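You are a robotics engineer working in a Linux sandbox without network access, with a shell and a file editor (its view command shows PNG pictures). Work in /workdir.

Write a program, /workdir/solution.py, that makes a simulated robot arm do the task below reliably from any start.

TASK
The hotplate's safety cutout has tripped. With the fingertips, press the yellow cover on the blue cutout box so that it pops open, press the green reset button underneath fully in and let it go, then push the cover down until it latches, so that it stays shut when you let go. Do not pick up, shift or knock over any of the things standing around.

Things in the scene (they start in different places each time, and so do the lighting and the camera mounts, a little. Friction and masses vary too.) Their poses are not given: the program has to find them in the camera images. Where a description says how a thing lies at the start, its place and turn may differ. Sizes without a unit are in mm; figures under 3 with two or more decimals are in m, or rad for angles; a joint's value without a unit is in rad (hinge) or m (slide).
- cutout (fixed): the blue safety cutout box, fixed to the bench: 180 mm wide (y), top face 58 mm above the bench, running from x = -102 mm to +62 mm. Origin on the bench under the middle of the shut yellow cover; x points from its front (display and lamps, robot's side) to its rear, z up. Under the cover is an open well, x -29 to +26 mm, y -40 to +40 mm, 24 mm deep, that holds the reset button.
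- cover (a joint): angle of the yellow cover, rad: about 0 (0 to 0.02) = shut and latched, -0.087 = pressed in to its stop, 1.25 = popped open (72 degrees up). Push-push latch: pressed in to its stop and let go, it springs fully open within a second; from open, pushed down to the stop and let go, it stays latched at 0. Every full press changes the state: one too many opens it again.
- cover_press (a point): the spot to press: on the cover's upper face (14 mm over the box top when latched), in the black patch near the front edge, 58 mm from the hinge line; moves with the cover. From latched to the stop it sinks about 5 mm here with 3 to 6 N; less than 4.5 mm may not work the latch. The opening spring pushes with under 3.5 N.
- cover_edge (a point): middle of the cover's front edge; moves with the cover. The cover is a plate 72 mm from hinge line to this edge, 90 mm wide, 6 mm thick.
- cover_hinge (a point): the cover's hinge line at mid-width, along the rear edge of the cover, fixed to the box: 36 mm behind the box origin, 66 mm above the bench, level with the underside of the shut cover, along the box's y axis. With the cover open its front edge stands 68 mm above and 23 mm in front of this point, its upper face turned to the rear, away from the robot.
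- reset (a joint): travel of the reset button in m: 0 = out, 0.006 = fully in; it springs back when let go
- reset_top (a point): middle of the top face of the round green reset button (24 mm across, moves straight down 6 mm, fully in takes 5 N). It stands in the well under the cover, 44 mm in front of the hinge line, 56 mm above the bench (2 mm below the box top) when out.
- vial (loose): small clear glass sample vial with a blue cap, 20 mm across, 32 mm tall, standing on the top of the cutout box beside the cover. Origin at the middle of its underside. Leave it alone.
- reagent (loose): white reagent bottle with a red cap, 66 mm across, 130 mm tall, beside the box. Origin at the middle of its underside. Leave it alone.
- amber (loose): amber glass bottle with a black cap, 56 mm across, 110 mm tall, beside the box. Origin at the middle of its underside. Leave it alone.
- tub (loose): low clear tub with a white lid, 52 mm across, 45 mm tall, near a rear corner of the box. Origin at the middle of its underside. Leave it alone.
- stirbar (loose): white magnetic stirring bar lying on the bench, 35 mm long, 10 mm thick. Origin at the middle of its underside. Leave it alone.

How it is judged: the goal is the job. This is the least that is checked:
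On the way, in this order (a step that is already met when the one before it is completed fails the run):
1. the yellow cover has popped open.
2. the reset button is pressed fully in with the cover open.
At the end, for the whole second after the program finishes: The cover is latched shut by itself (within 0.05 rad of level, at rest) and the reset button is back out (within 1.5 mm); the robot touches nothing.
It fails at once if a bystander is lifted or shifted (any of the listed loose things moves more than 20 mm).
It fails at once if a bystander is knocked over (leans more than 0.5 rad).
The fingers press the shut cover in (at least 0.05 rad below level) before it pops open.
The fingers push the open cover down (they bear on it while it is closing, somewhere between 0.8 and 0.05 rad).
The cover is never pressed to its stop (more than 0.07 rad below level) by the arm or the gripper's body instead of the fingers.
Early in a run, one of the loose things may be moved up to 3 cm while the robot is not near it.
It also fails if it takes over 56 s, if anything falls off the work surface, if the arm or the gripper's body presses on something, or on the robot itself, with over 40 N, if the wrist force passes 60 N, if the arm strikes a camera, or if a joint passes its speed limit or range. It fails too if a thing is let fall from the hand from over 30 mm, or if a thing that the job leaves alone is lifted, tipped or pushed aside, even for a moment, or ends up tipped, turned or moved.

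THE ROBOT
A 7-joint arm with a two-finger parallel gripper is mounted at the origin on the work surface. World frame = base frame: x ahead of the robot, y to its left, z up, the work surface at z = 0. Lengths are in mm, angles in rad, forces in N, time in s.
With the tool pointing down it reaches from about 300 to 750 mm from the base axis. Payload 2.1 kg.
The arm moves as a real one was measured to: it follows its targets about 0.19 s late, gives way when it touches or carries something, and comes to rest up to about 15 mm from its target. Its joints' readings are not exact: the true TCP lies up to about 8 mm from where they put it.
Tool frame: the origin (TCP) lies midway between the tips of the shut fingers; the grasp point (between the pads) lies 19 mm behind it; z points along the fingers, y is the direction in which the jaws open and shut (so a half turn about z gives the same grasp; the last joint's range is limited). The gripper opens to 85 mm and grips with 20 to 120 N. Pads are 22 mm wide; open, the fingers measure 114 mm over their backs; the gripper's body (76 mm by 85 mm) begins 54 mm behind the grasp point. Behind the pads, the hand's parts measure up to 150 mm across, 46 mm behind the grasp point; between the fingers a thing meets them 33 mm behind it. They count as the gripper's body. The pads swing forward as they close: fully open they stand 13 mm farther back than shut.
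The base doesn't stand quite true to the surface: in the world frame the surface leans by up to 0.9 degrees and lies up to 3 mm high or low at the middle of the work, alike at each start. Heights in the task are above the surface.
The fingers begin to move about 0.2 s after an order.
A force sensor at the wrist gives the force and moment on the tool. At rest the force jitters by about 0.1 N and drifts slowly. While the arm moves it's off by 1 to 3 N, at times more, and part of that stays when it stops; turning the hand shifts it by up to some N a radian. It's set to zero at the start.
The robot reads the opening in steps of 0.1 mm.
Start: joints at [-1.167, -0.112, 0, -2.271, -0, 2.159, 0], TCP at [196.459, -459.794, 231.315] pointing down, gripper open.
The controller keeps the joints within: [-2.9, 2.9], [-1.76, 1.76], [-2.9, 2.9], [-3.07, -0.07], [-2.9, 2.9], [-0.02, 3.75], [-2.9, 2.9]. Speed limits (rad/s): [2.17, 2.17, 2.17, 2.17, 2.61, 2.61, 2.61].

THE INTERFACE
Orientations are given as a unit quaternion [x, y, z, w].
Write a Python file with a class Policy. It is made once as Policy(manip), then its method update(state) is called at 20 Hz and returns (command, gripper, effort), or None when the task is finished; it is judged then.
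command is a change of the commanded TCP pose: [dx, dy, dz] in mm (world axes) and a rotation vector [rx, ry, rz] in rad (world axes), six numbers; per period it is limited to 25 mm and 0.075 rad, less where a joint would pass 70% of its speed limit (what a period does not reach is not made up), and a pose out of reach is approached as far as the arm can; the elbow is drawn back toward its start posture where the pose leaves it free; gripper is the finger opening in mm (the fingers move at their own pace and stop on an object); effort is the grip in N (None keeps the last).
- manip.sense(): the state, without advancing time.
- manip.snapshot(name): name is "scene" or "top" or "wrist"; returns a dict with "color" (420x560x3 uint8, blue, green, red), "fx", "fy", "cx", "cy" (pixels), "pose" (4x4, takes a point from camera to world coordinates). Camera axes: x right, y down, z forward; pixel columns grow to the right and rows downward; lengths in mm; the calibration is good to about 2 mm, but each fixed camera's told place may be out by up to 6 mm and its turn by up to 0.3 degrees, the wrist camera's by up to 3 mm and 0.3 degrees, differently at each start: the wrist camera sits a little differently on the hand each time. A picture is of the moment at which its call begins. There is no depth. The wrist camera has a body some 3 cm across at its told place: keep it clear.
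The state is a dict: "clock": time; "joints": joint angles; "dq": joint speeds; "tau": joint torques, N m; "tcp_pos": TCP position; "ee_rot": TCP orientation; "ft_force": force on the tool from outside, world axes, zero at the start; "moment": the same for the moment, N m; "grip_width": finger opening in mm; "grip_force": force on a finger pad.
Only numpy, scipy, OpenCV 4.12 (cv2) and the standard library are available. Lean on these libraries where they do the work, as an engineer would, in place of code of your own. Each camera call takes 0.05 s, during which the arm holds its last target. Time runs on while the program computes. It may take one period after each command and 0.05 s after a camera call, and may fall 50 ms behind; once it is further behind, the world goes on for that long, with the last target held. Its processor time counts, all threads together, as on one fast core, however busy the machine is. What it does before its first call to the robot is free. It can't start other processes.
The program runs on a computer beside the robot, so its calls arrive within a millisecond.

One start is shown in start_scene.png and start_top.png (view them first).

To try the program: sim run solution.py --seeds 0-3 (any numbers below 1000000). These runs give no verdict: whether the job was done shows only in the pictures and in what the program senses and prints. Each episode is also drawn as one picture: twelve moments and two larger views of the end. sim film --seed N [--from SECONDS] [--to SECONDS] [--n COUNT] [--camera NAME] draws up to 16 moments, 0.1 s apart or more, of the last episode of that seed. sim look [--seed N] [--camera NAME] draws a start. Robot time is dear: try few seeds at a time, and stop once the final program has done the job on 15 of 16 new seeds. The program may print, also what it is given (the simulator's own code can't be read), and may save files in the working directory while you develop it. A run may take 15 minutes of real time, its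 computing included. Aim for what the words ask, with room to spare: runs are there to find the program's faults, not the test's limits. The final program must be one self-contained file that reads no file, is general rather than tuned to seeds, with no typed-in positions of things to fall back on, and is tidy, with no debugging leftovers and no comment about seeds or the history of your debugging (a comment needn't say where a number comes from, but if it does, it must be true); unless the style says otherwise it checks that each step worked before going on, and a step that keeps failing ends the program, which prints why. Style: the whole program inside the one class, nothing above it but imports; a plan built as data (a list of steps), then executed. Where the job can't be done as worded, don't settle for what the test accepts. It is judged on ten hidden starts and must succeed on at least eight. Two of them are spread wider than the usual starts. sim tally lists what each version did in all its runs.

View /workdir/start_scene.png

View /workdir/start_top.png

```bash
cd /workdir; ls -la; sim --help; sim run --help; sim look --help; sim film --help; nproc
```

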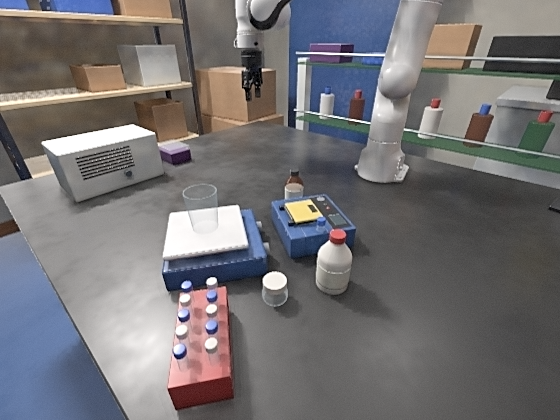

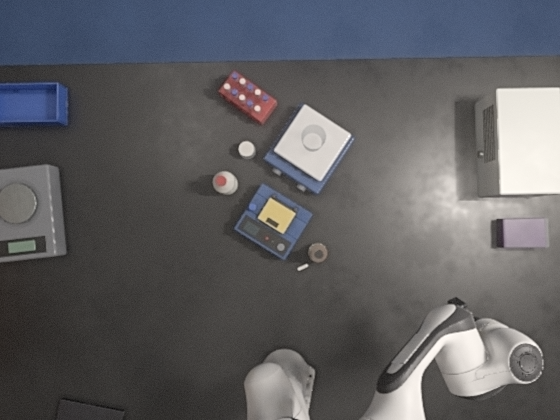

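```text
total 644
drwxr-xr-x  3 agent agent   4096 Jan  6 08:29 .
drwxr-xr-x 23 root  root    4096 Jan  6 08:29 ..
drwxr-xr-x  2 agent agent   4096 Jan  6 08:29 pics
-rw-r--r--  1 agent agent 335347 Jan  1  1970 start_scene.png
-rw-r--r--  1 agent agent 309359 Jan  1  1970 start_top.png
usage: sim [-h] {run,look,film,tally} ...

positional arguments:
  {run,look,film,tally}

options:
  -h, --help            show this help message and exit
usage: sim run [-h] [--seeds SEEDS] [--film] program

positional arguments:
  program

options:
  -h, --help     show this help message and exit
  --seeds SEEDS
  --film
usage: sim look [-h] [--seed SEED] [--camera CAMERA]

options:
  -h, --help       show this help message and exit
  --seed SEED
  --camera CAMERA
usage: sim film [-h] [--seed SEED] [--from START] [--to STOP] [--n N]
                [--camera CAMERA]

options:
  -h, --help       show this help message and exit
  --seed SEED
  --from START
  --to STOP
  --n N
  --camera CAMERA
4
```

```bash
cd /workdir; for s in 0 1 2 3 4 5; do sim look --seed $s --camera top; done; sim look --seed 0 --camera wrist; sim look --seed 1; ls pics; python3 -c "import cv2,scipy;print(cv2.__version__,scipy.__version__)"; sim tally
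```

```text
picture: /workdir/pics/look_1.png
picture: /workdir/pics/look_2.png
picture: /workdir/pics/look_3.png
picture: /workdir/pics/look_4.png
picture: /workdir/pics/look_5.png
picture: /workdir/pics/look_6.png
picture: /workdir/pics/look_7.png
picture: /workdir/pics/look_8.png
look_1.png
look_2.png
look_3.png
look_4.png
look_5.png
look_6.png
look_7.png
look_8.png
4.12.0 1.16.1
no runs yet
```

```bash
cd /workdir; python3 -c "
import cv2,numpy as np
a=[cv2.imread(f'pics/look_{i}.png') for i in range(1,9)]
print([x.shape for x in a])
a=[cv2.resize(x,(560,420)) for x in a]+[np.zeros((420,560,3),np.uint8)]
cv2.imwrite('m.png',np.vstack([np.hstack(a[i:i+3]) for i in (0,3,6)]))"
```

View /workdir/m.png

```text
[(420, 560, 3), (420, 560, 3), (420, 560, 3), (420, 560, 3), (420, 560, 3), (420, 560, 3), (420, 560, 3), (420, 560, 3)]
```

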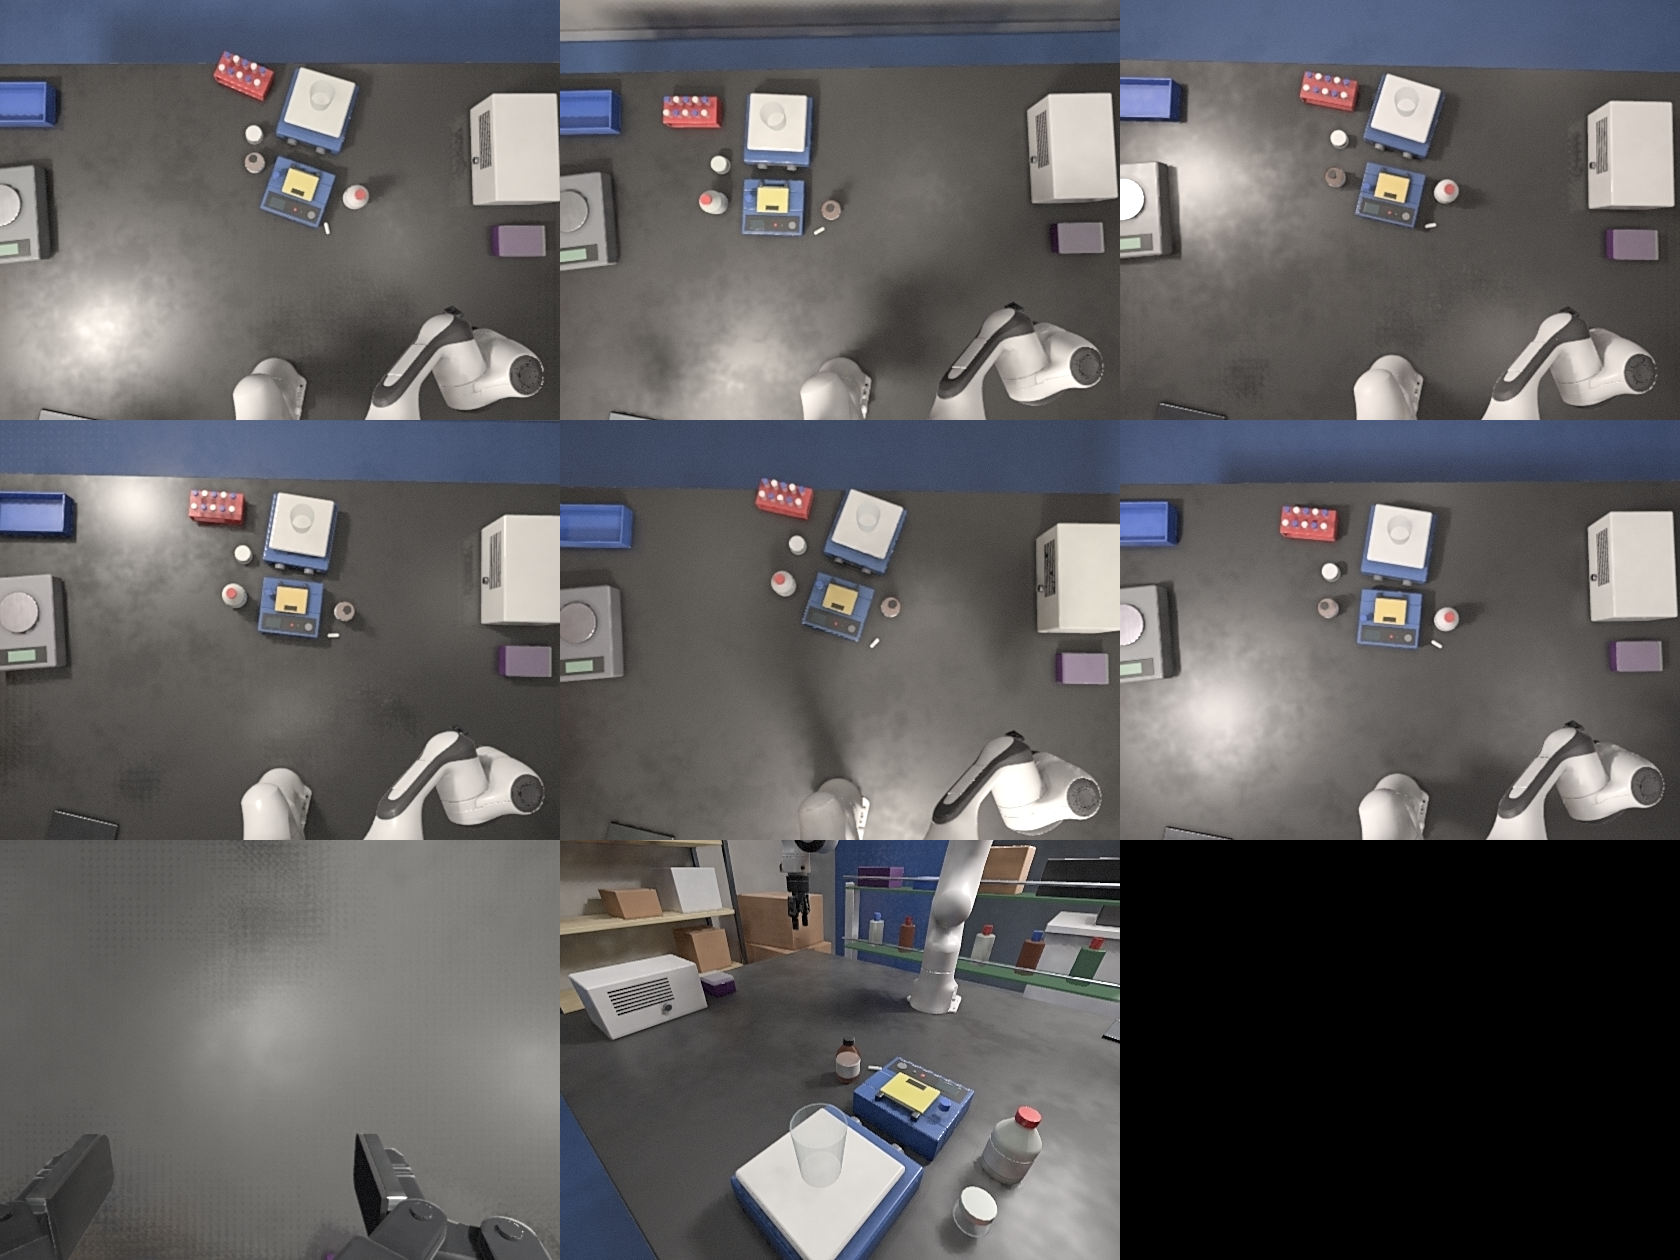

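```bash
cd /workdir; cat > probe0.py <<'E'
import numpy as np, pickle
from scipy.spatial.transform import Rotation as R
class Policy:
    def __init__(s,m): s.m=m
    def update(s,st):
        np.set_printoptions(precision=3,suppress=True)
        print(st)
        T=np.eye(4);T[:3,:3]=R.from_quat(st['ee_rot']).as_matrix();T[:3,3]=st['tcp_pos'];print(T)
        d={}
        for n in('top','scene','wrist'):
            d[n]=c=s.m.snapshot(n);print(n,c['fx'],c['fy'],c['cx'],c['cy']);print(np.array(c['pose']))
        print(np.linalg.inv(T)@c['pose'])
        pickle.dump(d,open('p0.pkl','wb'))
E
sim run probe0.py --seeds 0; python3 -c "
import cv2,numpy as np
a=[cv2.imread(f'pics/look_{i}.png') for i in (1,2,5)]+[cv2.imread('start_top.png')]
c=[(298,190),(213,205),(280,185),(275,220)]
cv2.imwrite('m.png',np.hstack([cv2.resize(x[v-50:v+50,u-50:u+50],None,fx=4.5,fy=4.5,interpolation=cv2.INTER_CUBIC) for x,(u,v) in zip(a,c)]))"
```

View /workdir/m.png

```text
seed 0: ran (1.45 s)
  peaks (forces smoothed over 0.04 s; joint_speed as a share of its limit): {'wrist_N': 0.05, 'joint_speed': 0.0}
  printed:
    {'clock': 0.0, 'joints': array([-1.167, -0.11 ,  0.   , -2.273, -0.   ,  2.159,  0.   ]), 'dq': array([-0.001,  0.   , -0.001,  0.   ,  0.001,  0.002, -0.   ]), 'tau': array([  0.096, -26.354,   0.012,  22.873,   0.584,   2.559,   0.035]), 'tcp_pos': array([ 196.047, -458.827,  229.715]), 'ee_rot': array([ 0.835, -0.551, -0.001, -0.001]), 'ft_force': array([0., 0., 0.]), 'moment': array([-0.001, -0.001, -0.002]), 'grip_force': 0.0, 'grip_width': 85.4}
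    [[   0.393   -0.92    -0.001  196.047]
     [  -0.92    -0.393    0.003 -458.827]
     [  -0.003    0.      -1.     229.715]
     [   0.       0.       0.       1.   ]]
    top 457.18253557791417 457.18253557791417 287.8586352142403 206.19077417351207
    [[  -0.007   -0.998    0.057  451.505]
     [  -1.       0.007   -0.001  -39.893]
     [   0.001   -0.057   -0.998 1401.992]
     [   0.       0.       0.       1.   ]]
    scene 278.6794125402861 278.6794125402861 278.3645432225468 208.12200116672045
    [[ -0.666   0.417  -0.619 949.947]
     [  0.746   0.386  -0.543 354.971]
     [  0.013  -0.823  -0.568 460.452]
     [  0.      0.      0.      1.   ]]
    wrist 417.12340495033385 417.12340495033385 279.67527930268625 210.5904067354643
    [[   0.92     0.373    0.119  181.725]
     [   0.391   -0.877   -0.28  -380.45 ]
     [   0.       0.304   -0.953  373.508]
     [   0.       0.       0.       1.   ]]
    [[   0.002    0.952    0.307  -78.194]
     [  -1.       0.001    0.     -17.626]
     [  -0.      -0.307    0.952 -143.525]
     [   0.       0.       0.       1.   ]]
1 run
```

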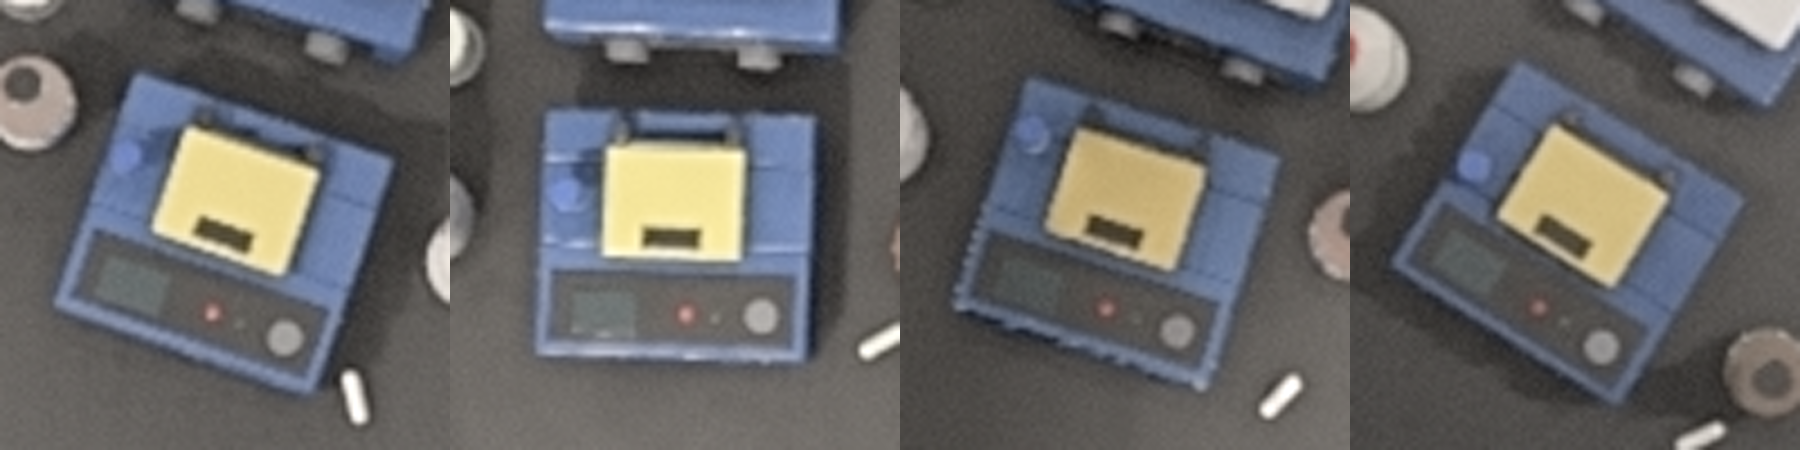

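```bash
cd /workdir; cat > kin.py <<'E'
import numpy as np
from scipy.optimize import least_squares
from scipy.spatial.transform import Rotation as R
a=[0,0,0,82.5,-82.5,0,88];d=[333,0,316,0,384,0,0];al=np.array([0,-1,1,1,-1,1,1])*np.pi/2
def fk(q,L):
    T=np.eye(4)
    for i in range(7):
        c,s,ca,sa=np.cos(q[i]),np.sin(q[i]),np.cos(al[i]),np.sin(al[i])
        T=T@np.array([[c,-s,0,a[i]],[s*ca,c*ca,-sa,-sa*d[i]],[s*sa,c*sa,ca,ca*d[i]],[0,0,0,1]])
    T[:3,3]+=T[:3,2]*L;return T
q0=np.array([-1.167,-0.112,0,-2.271,0,2.159,0])
L=fk(q0,0)[2,3]-231.315;print(L,fk(q0,L).round(2))
for x in(380,420,460,520,620):
  for yaw in (0,-.6,.6):
    Rt=(R.from_euler('z',yaw)*R.from_euler('y',-np.radians(30))*R.from_euler('x',np.pi))
    f=lambda q:np.r_[fk(q,L)[:3,3]-[x,0,55],300*(R.from_matrix(fk(q,L)[:3,:3])*Rt.inv()).as_rotvec(),.5*q[2]]
    print(x,yaw,least_squares(f,np.r_[0,q0[1:]]).x.round(2))
E
python3 kin.py; python3 -c "
import cv2,numpy as np
for f,(u,v) in [('pics/look_1.png',(301,181)),('pics/look_2.png',(213,197)),('pics/look_5.png',(281,177)),('start_top.png',(278,212))]:
  h=cv2.cvtColor(cv2.imread(f),cv2.COLOR_BGR2HSV);print(h[v,u])"
```

```text
280.49164540820067 [[ 3.9000e-01 -9.2000e-01 -0.0000e+00  1.9642e+02]
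 [-9.2000e-01 -3.9000e-01  0.0000e+00 -4.5970e+02]
 [-0.0000e+00  0.0000e+00 -1.0000e+00  2.3132e+02]
 [ 0.0000e+00  0.0000e+00  0.0000e+00  1.0000e+00]]
380 0 [ 0.    0.07  0.   -3.13  0.    3.73  0.  ]
380 -0.6 [-1.35 -0.61  1.45 -2.98 -0.95  3.43  1.78]
380 0.6 [ 1.35 -0.61 -1.45 -2.98  0.95  3.43 -1.78]
420 0 [ 0.    0.12  0.   -3.02  0.    3.66  0.  ]
420 -0.6 [-1.54 -0.59  1.57 -2.83 -1.14  3.41  1.94]
420 0.6 [ 1.54 -0.59 -1.57 -2.83  1.14  3.41 -1.94]
460 0 [ 0.    0.17 -0.   -2.9   0.    3.59 -0.  ]
460 -0.6 [ 0.45  0.3   0.   -2.58  1.53  3.59 -0.54]
460 0.6 [-0.45  0.3   0.   -2.58 -1.53  3.59  0.54]
520 0 [ 0.    0.25  0.   -2.72  0.    3.5  -0.  ]
520 -0.6 [ 1.25  0.52 -0.9  -2.57  0.91  3.21  0.15]
520 0.6 [-1.25  0.52  0.9  -2.57 -0.91  3.21 -0.15]
620 0 [ 0.    0.41 -0.   -2.4   0.    3.33 -0.  ]
620 -0.6 [-0.    0.4  -0.   -2.2  -1.25  2.84  1.77]
620 0.6 [ 0.    0.4   0.   -2.2   1.25  2.84 -1.77]
[ 24  94 238]
[ 25  94 244]
[ 21 103 196]
[ 22  98 210]
```

```bash
cd /workdir; for s in $(seq 6 41); do sim look --seed $s --camera top >/dev/null; done; python3 -c "
import cv2,numpy as np
a=[cv2.imread(f'pics/look_{i}.png')[90:300,160:400] for i in range(9,45)]
cv2.imwrite('m.png',np.vstack([np.hstack(a[i:i+6]) for i in range(0,36,6)]))"
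```

View /workdir/m.png

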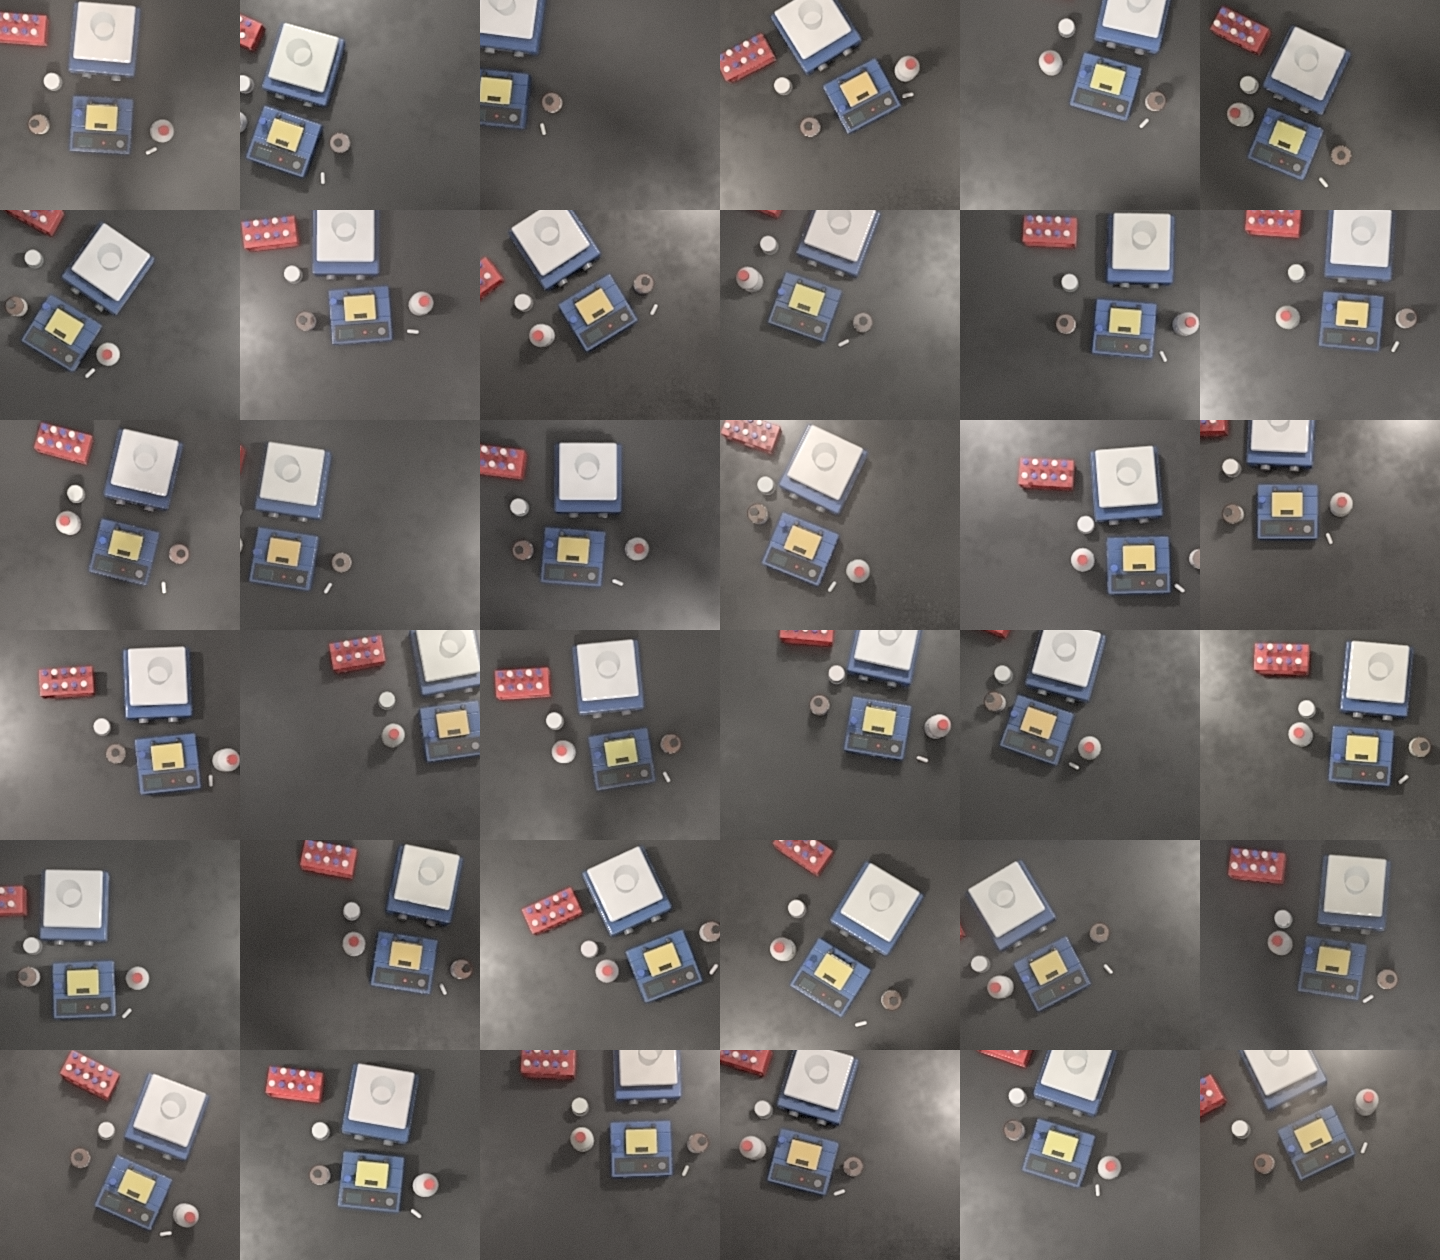

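```bash
cd /workdir; cat > solution.py <<'E'
from collections import deque

import cv2
import numpy as np
from scipy.optimize import least_squares
from scipy.spatial.transform import Rotation


class Policy:
    """Opens the cutout's cover, presses the reset button and latches the cover.

    All pressing is done with the near edge of the shut fingertips (the "tip").
    Points are in the box frame unless named otherwise; mm, rad, N, s.
    """

    # The box.
    HINGE = np.array([36.0, 0.0, 66.0])
    COVER_LENGTH, COVER_WIDTH, COVER_THICKNESS = 72.0, 90.0, 6.0
    PRESS_RADIUS = 58.0
    SHUT, OPEN, STOP = 0.0, 1.25, -0.087
    BUTTON = np.array([-8.0, 0.0, 56.0])
    BUTTON_RADIUS, BUTTON_TRAVEL = 12.0, 6.0

    # The hand. It leans toward the box's front: a little on the cover, so that
    # the same edge always bears, and more on the button, to clear the open cover.
    PAD_HALF_WIDTH = 11.0
    COVER_LEAN, BUTTON_LEAN = np.radians(8), np.radians(26)
    VIEW_POINT = np.array([0.0, 0.0, 175.0])

    # Motion and touch.
    PERIOD, LAG_PERIODS = 0.05, 4
    TRIM_GAIN = 0.1
    PRESS_SPEED, PRESS_FORCE = 10.0, 13.0
    COLLISION_FORCE = 25.0
    ATTEMPTS, DEADLINE = 3, 54.0

    # Colours, as OpenCV HSV ranges.
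    YELLOW = ((14, 55, 90), (40, 255, 255))
    GREEN = ((45, 70, 40), (90, 255, 255))

    class Failure(Exception):
        """A step did not do what it should."""

    def __init__(self, manip):
        self.manip = manip
        self.plan = [
            ("find the box", self.find_box),
            ("measure the box from close by", self.measure_box),
            ("pop the cover open", self.open_cover),
            ("press the reset button", self.press_reset),
            ("latch the cover", self.latch_cover),
        ]
        self.origin, self.heading = np.zeros(3), Rotation.identity()
        self.state = None
        self.runner = self.execute()

    def update(self, state):
        self.state = state
        self.pos = np.array(state["tcp_pos"], float)
        self.rot = Rotation.from_quat(state["ee_rot"])
        self.force = np.array(state["ft_force"], float)
        command = next(self.runner, None)
        return None if command is None else (command, 0.0, 60.0)

    def execute(self):
        """Runs the plan, retrying a step that fails."""
        self.goal_pos, self.goal_rot = self.pos, self.rot
        self.sent_pos, self.sent_rot = self.pos, self.rot
        self.trim = np.zeros(6)
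        self.recent_goals = deque([(self.pos, self.rot)], maxlen=self.LAG_PERIODS)
        for name, step in self.plan:
            for attempt in range(1, self.ATTEMPTS + 1):
                try:
                    yield from step()
                    print(f"{self.state['clock']:5.1f} s  done: {name}")
                    break
                except self.Failure as why:
                    print(f"{self.state['clock']:5.1f} s  attempt {attempt} to {name} failed: {why}")
            else:
                print(f"Giving up: could not {name}.")
                return

    # ---------------------------------------------------------------- steps

    def find_box(self):
        yield from self.hold(0.1)
        self.locate_cover(self.manip.snapshot("top"), fit_height=False)

    def measure_box(self):
        yield from self.move(self.VIEW_POINT + [0, 0, 30], 0.0, speed=220)
        yield from self.move(self.VIEW_POINT, 0.0)
        yield from self.settle()
        self.locate_cover(self.manip.snapshot("wrist"), fit_height=True)

    def open_cover(self):
        spot = self.cover_point(self.SHUT)
        yield from self.move(spot + [0, 0, 15], self.COVER_LEAN)
        yield from self.settle()
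        yield from self.press(self.cover_point(self.STOP), self.COVER_LEAN)
        yield from self.move(spot + [0, 0, 12], self.COVER_LEAN, speed=30)
        yield from self.move(spot + [-35, 0, 45], self.COVER_LEAN, speed=50)
        yield from self.move(self.BUTTON + [-35, 0, 70], self.BUTTON_LEAN)
        yield from self.settle()
        print(self.cover_match(self.manip.snapshot("wrist")))

    def press_reset(self):
        spot = self.BUTTON + [-2, 0, 0]
        above = spot + [-3, 0, 14]
        yield from self.move(above, self.BUTTON_LEAN, speed=50)
        yield from self.settle()
        self.manip.snapshot("wrist")
        yield from self.press(spot - [0, 0, self.BUTTON_TRAVEL], self.BUTTON_LEAN)
        yield from self.move(above, self.BUTTON_LEAN, speed=30)
        yield from self.move(self.BUTTON + [-35, 0, 70], self.BUTTON_LEAN)

    def latch_cover(self):
        yield from self.move([-20, 0, 165], self.COVER_LEAN)
        behind = self.cover_point(self.OPEN + 0.3)
        yield from self.move([behind[0], 0, 165], self.COVER_LEAN)
        self.manip.snapshot("wrist")
        yield from self.move(behind, self.COVER_LEAN)
        yield from self.settle()
        for angle in np.linspace(self.OPEN + 0.3, 0.2, 70):
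            yield self.track(*self.hand_pose(self.cover_point(angle), self.COVER_LEAN))
        yield from self.settle()
        yield from self.press(self.cover_point(self.STOP), self.COVER_LEAN)
        yield from self.move(self.cover_point(self.SHUT) + [0, 0, 15], self.COVER_LEAN, speed=30)
        yield from self.move(self.VIEW_POINT, 0.0)
        yield from self.settle()
        print(self.cover_match(self.manip.snapshot("wrist")))

    # ------------------------------------------------------------- geometry

    def to_world(self, points):
        return self.origin + self.heading.apply(points)

    def cover_point(self, angle):
        """The spot to press, on the cover's upper face."""
        local = [-self.PRESS_RADIUS, 0, self.COVER_THICKNESS]
        return self.HINGE + Rotation.from_euler("y", angle).apply(local)

    def cover_corners(self, angle):
        local = [[x, y * self.COVER_WIDTH / 2, z] for x in (-self.COVER_LENGTH, 0)
                 for y in (-1, 1) for z in (0, self.COVER_THICKNESS)]
        return self.HINGE + Rotation.from_euler("y", angle).apply(local)

    def hand_pose(self, tip, lean):
        """World pose of the TCP that puts the tip on a point of the box."""
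        rot = self.heading * Rotation.from_euler("xy", [np.pi, -lean])
        return self.to_world(tip) + rot.apply([self.PAD_HALF_WIDTH, 0, 0]), rot

    def tip(self):
        """Where the tip is now."""
        world = self.pos - self.rot.apply([self.PAD_HALF_WIDTH, 0, 0])
        return self.heading.inv().apply(world - self.origin)

    # --------------------------------------------------------------- motion

    def track(self, pos, rot, trimmed=(1, 1, 1, 1, 1, 1)):
        """One period's command toward a world pose; an integral trim removes the arm's offset."""
        due_pos, due_rot = self.recent_goals[0]
        error = np.r_[due_pos - self.pos, (due_rot * self.rot.inv()).as_rotvec()]
        if np.linalg.norm(pos - due_pos) < 15:
            self.trim += self.TRIM_GAIN * error * trimmed
        self.goal_pos, self.goal_rot = pos, rot
        self.recent_goals.append((pos, rot))
        shift = pos + self.trim[:3] - self.sent_pos
        turn = (Rotation.from_rotvec(self.trim[3:]) * rot * self.sent_rot.inv()).as_rotvec()
        shift *= 24.0 / max(24.0, np.linalg.norm(shift))
        turn *= 0.07 / max(0.07, np.linalg.norm(turn))
        self.sent_pos = self.sent_pos + shift
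        self.sent_rot = Rotation.from_rotvec(turn) * self.sent_rot
        return np.r_[shift, turn]

    def hold(self, seconds, **options):
        for _ in range(round(seconds / self.PERIOD)):
            yield self.track(self.goal_pos, self.goal_rot, **options)

    def move(self, tip, lean, speed=90.0, turn_speed=0.4):
        """A straight, smoothly started and ended move at the given mean speed."""
        pos, rot = self.hand_pose(tip, lean)
        start_pos, start_rot = self.goal_pos, self.goal_rot
        turn = (rot * start_rot.inv()).as_rotvec()
        seconds = max(np.linalg.norm(pos - start_pos) / speed, np.linalg.norm(turn) / turn_speed, 0.3)
        for phase in np.linspace(0, np.pi, int(seconds / self.PERIOD) + 2)[1:]:
            part = (1 - np.cos(phase)) / 2
            yield self.track(start_pos + part * (pos - start_pos), Rotation.from_rotvec(part * turn) * start_rot)

    def settle(self, tolerance=1.5, patience=1.5):
        yield from self.hold(0.3)
        for _ in range(round(patience / self.PERIOD)):
            if np.linalg.norm(self.goal_pos - self.pos) < tolerance and np.abs(self.state["dq"]).max() < 0.03:
                return
            yield from self.hold(self.PERIOD)

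    def press(self, bottom, lean):
        """Goes straight down until the force shows a hard stop."""
        pos, rot = self.hand_pose(bottom, lean)
        height, unloaded = self.goal_pos[2], self.force[2]
        while self.force[2] - unloaded < self.PRESS_FORCE:
            height -= self.PRESS_SPEED * self.PERIOD
            if height < pos[2] - 30:
                raise self.Failure("felt no stop")
            free = self.force[2] - unloaded < 4
            yield self.track(np.r_[pos[:2], height], rot, trimmed=(free, free, 0, 0, 0, 0))
        yield from self.hold(0.4, trimmed=0)
        print("press", (self.tip() - bottom).round(1), (self.force[2] - unloaded).round(1))
        self.trim[2] += 0

    # --------------------------------------------------------------- vision

    @staticmethod
    def project(shot, points):
        pose = np.asarray(shot["pose"])
        seen = (points - pose[:3, 3]) @ pose[:3, :3]
        return seen[:, :2] / seen[:, 2:] * [shot["fx"], shot["fy"]] + [shot["cx"], shot["cy"]]

    @staticmethod
    def back_project(shot, pixels, height):
        """World points at a given height that are seen at the given pixels."""
        pose = np.asarray(shot["pose"])
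        rays = (np.reshape(pixels, (-1, 2)) - [shot["cx"], shot["cy"]]) / [shot["fx"], shot["fy"]]
        rays = np.c_[rays, np.ones(len(rays))] @ pose[:3, :3].T
        return pose[:3, 3] + rays * (height - pose[2, 3]) / rays[:, 2:]

    @staticmethod
    def colour_mask(shot, colour):
        smooth = cv2.GaussianBlur(shot["color"], (3, 3), 0)
        return cv2.inRange(cv2.cvtColor(smooth, cv2.COLOR_BGR2HSV), *colour)

    def locate_cover(self, shot, fit_height):
        """Sets the box frame from the outline of the shut cover and its black patch."""
        mask = self.colour_mask(shot, self.YELLOW)
        top = self.HINGE[2] + self.COVER_THICKNESS
        found = []
        for outline in cv2.findContours(mask, cv2.RETR_EXTERNAL, cv2.CHAIN_APPROX_NONE)[0]:
            if len(outline) < 40:
                continue
            flat = self.back_project(shot, outline, top)[:, :2].astype(np.float32)
            corners = cv2.boxPoints(cv2.minAreaRect(flat))
            short, long = sorted((corners[1] - corners[0], corners[2] - corners[1]), key=np.linalg.norm)
            misfit = np.hypot(np.linalg.norm(short) - self.COVER_LENGTH, np.linalg.norm(long) - self.COVER_WIDTH)
            found.append((misfit, outline, corners.mean(axis=0), short))
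        if not found or min(f[0] for f in found) > 20:
            raise self.Failure("no shut yellow cover in the picture")
        _, outline, middle, rearward = min(found, key=lambda f: f[0])
        inside = cv2.fillConvexPoly(np.zeros_like(mask), cv2.convexHull(outline), 255)
        patch = cv2.findNonZero(cv2.erode(inside, np.ones((3, 3), np.uint8)) & ~mask)
        if patch is None:
            raise self.Failure("no black patch on the cover")
        if (self.back_project(shot, patch, top)[:, :2].mean(axis=0) - middle) @ rearward > 0:
            rearward = -rearward
        pixels = outline.reshape(-1, 2).astype(float)
        corners = self.cover_corners(self.SHUT)

        def distances(guess):
            world = Rotation.from_euler("z", guess[3]).apply(corners) + guess[:3]
            hull = cv2.convexHull(self.project(shot, world).astype(np.float32))
            gaps = [cv2.pointPolygonTest(hull, tuple(p), True) for p in pixels]
            return np.r_[gaps, guess[2] * (0.1 if fit_height else 10)]

        start = np.r_[middle, 0.0, np.arctan2(rearward[1], rearward[0])]
        steps = np.diag([0.1, 0.1, 0.1, 0.002])
        jac = lambda g: np.array([(distances(g + d) - distances(g - d)) / (2 * d.sum()) for d in steps]).T
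        fit = least_squares(distances, start, jac, loss="soft_l1", max_nfev=12, x_scale=[1, 1, 1, 0.02])
        print("fit", start.round(3), fit.x.round(3), np.abs(fit.fun).mean().round(2))
        self.origin, self.heading = fit.x[:3], Rotation.from_euler("z", fit.x[3])

    def cover_match(self, shot):
        mask = self.colour_mask(shot, self.YELLOW) > 0
        scores = []
        for angle in (self.SHUT, self.OPEN):
            hull = cv2.convexHull(self.project(shot, self.to_world(self.cover_corners(angle))).round().astype(np.int32))
            model = cv2.fillConvexPoly(np.zeros(mask.shape, np.uint8), hull, 1) > 0
            scores.append((model & mask).sum() / (model | mask).sum())
        return scores
E
cat > tail.txt <<'E'


_Base = Policy
import pickle, time, os
class _M:
    def __init__(s, m, shots, p): s.m, s.shots, s.p = m, shots, p
    def sense(s): return s.m.sense()
    def snapshot(s, n):
        c = s.m.snapshot(n); s.shots.append(dict(c, name=n, t=s.p.state['clock'], pos=s.p.pos, rot=s.p.rot.as_quat(), origin=s.p.origin, heading=s.p.heading.as_quat())); return c
class Policy(_Base):
    def __init__(s, m):
        s.shots, s.log = [], []
        super().__init__(_M(m, s.shots, s))
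    def update(s, st):
        r = None
        try:
            r = super().update(st)
            s.log.append(dict(st, goal=s.goal_pos, grot=s.goal_rot.as_quat(), trim=s.trim.copy(), tip=s.tip(), fbox=s.heading.inv().apply(s.force)))
        finally:
            if r is None:
                n = 'logs/%d_%d.pkl' % (round(s.shots[0]['pose'][0][3]*100), round(s.origin[1]))
                pickle.dump((s.log, s.shots), open(n, 'wb')); print(n)
        return r
E
mkdir -p logs; cat solution.py tail.txt > dev.py; sim run dev.py --seeds 0
```

```text
seed 0: ran (44.55 s)
  peaks (forces smoothed over 0.04 s; joint_speed as a share of its limit): {'wrist_N': 31.08, 'joint_speed': 0.6}
  printed:
    fit [ 5.9449e+02 -7.7858e+01  0.0000e+00 -3.4500e-01] [ 5.94791e+02 -7.81900e+01 -6.00000e-03 -3.48000e-01] 0.95
      0.1 s  done: find the box
    fit [ 5.95044e+02 -8.69490e+01  0.00000e+00 -3.56000e-01] [ 5.96197e+02 -8.77460e+01 -3.55200e+00 -3.56000e-01] 0.45
      4.8 s  done: measure the box from close by
    press [-0.3 -0.2  2.7] 13.9
    [np.float64(0.029041302255513244), np.float64(0.3648596267788914)]
     16.2 s  done: pop the cover open
    press [-1.4 -0.7  0.9] 13.8
     26.2 s  done: press the reset button
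    press [-2.3  0.2  2.4] 13.6
    [np.float64(0.8842207273971041), np.float64(0.03195849546044099)]
     43.2 s  done: latch the cover
    logs/45151_-88.pkl
seed 0 drawn, picture: /workdir/pics/film_2_0.png
1 run
```

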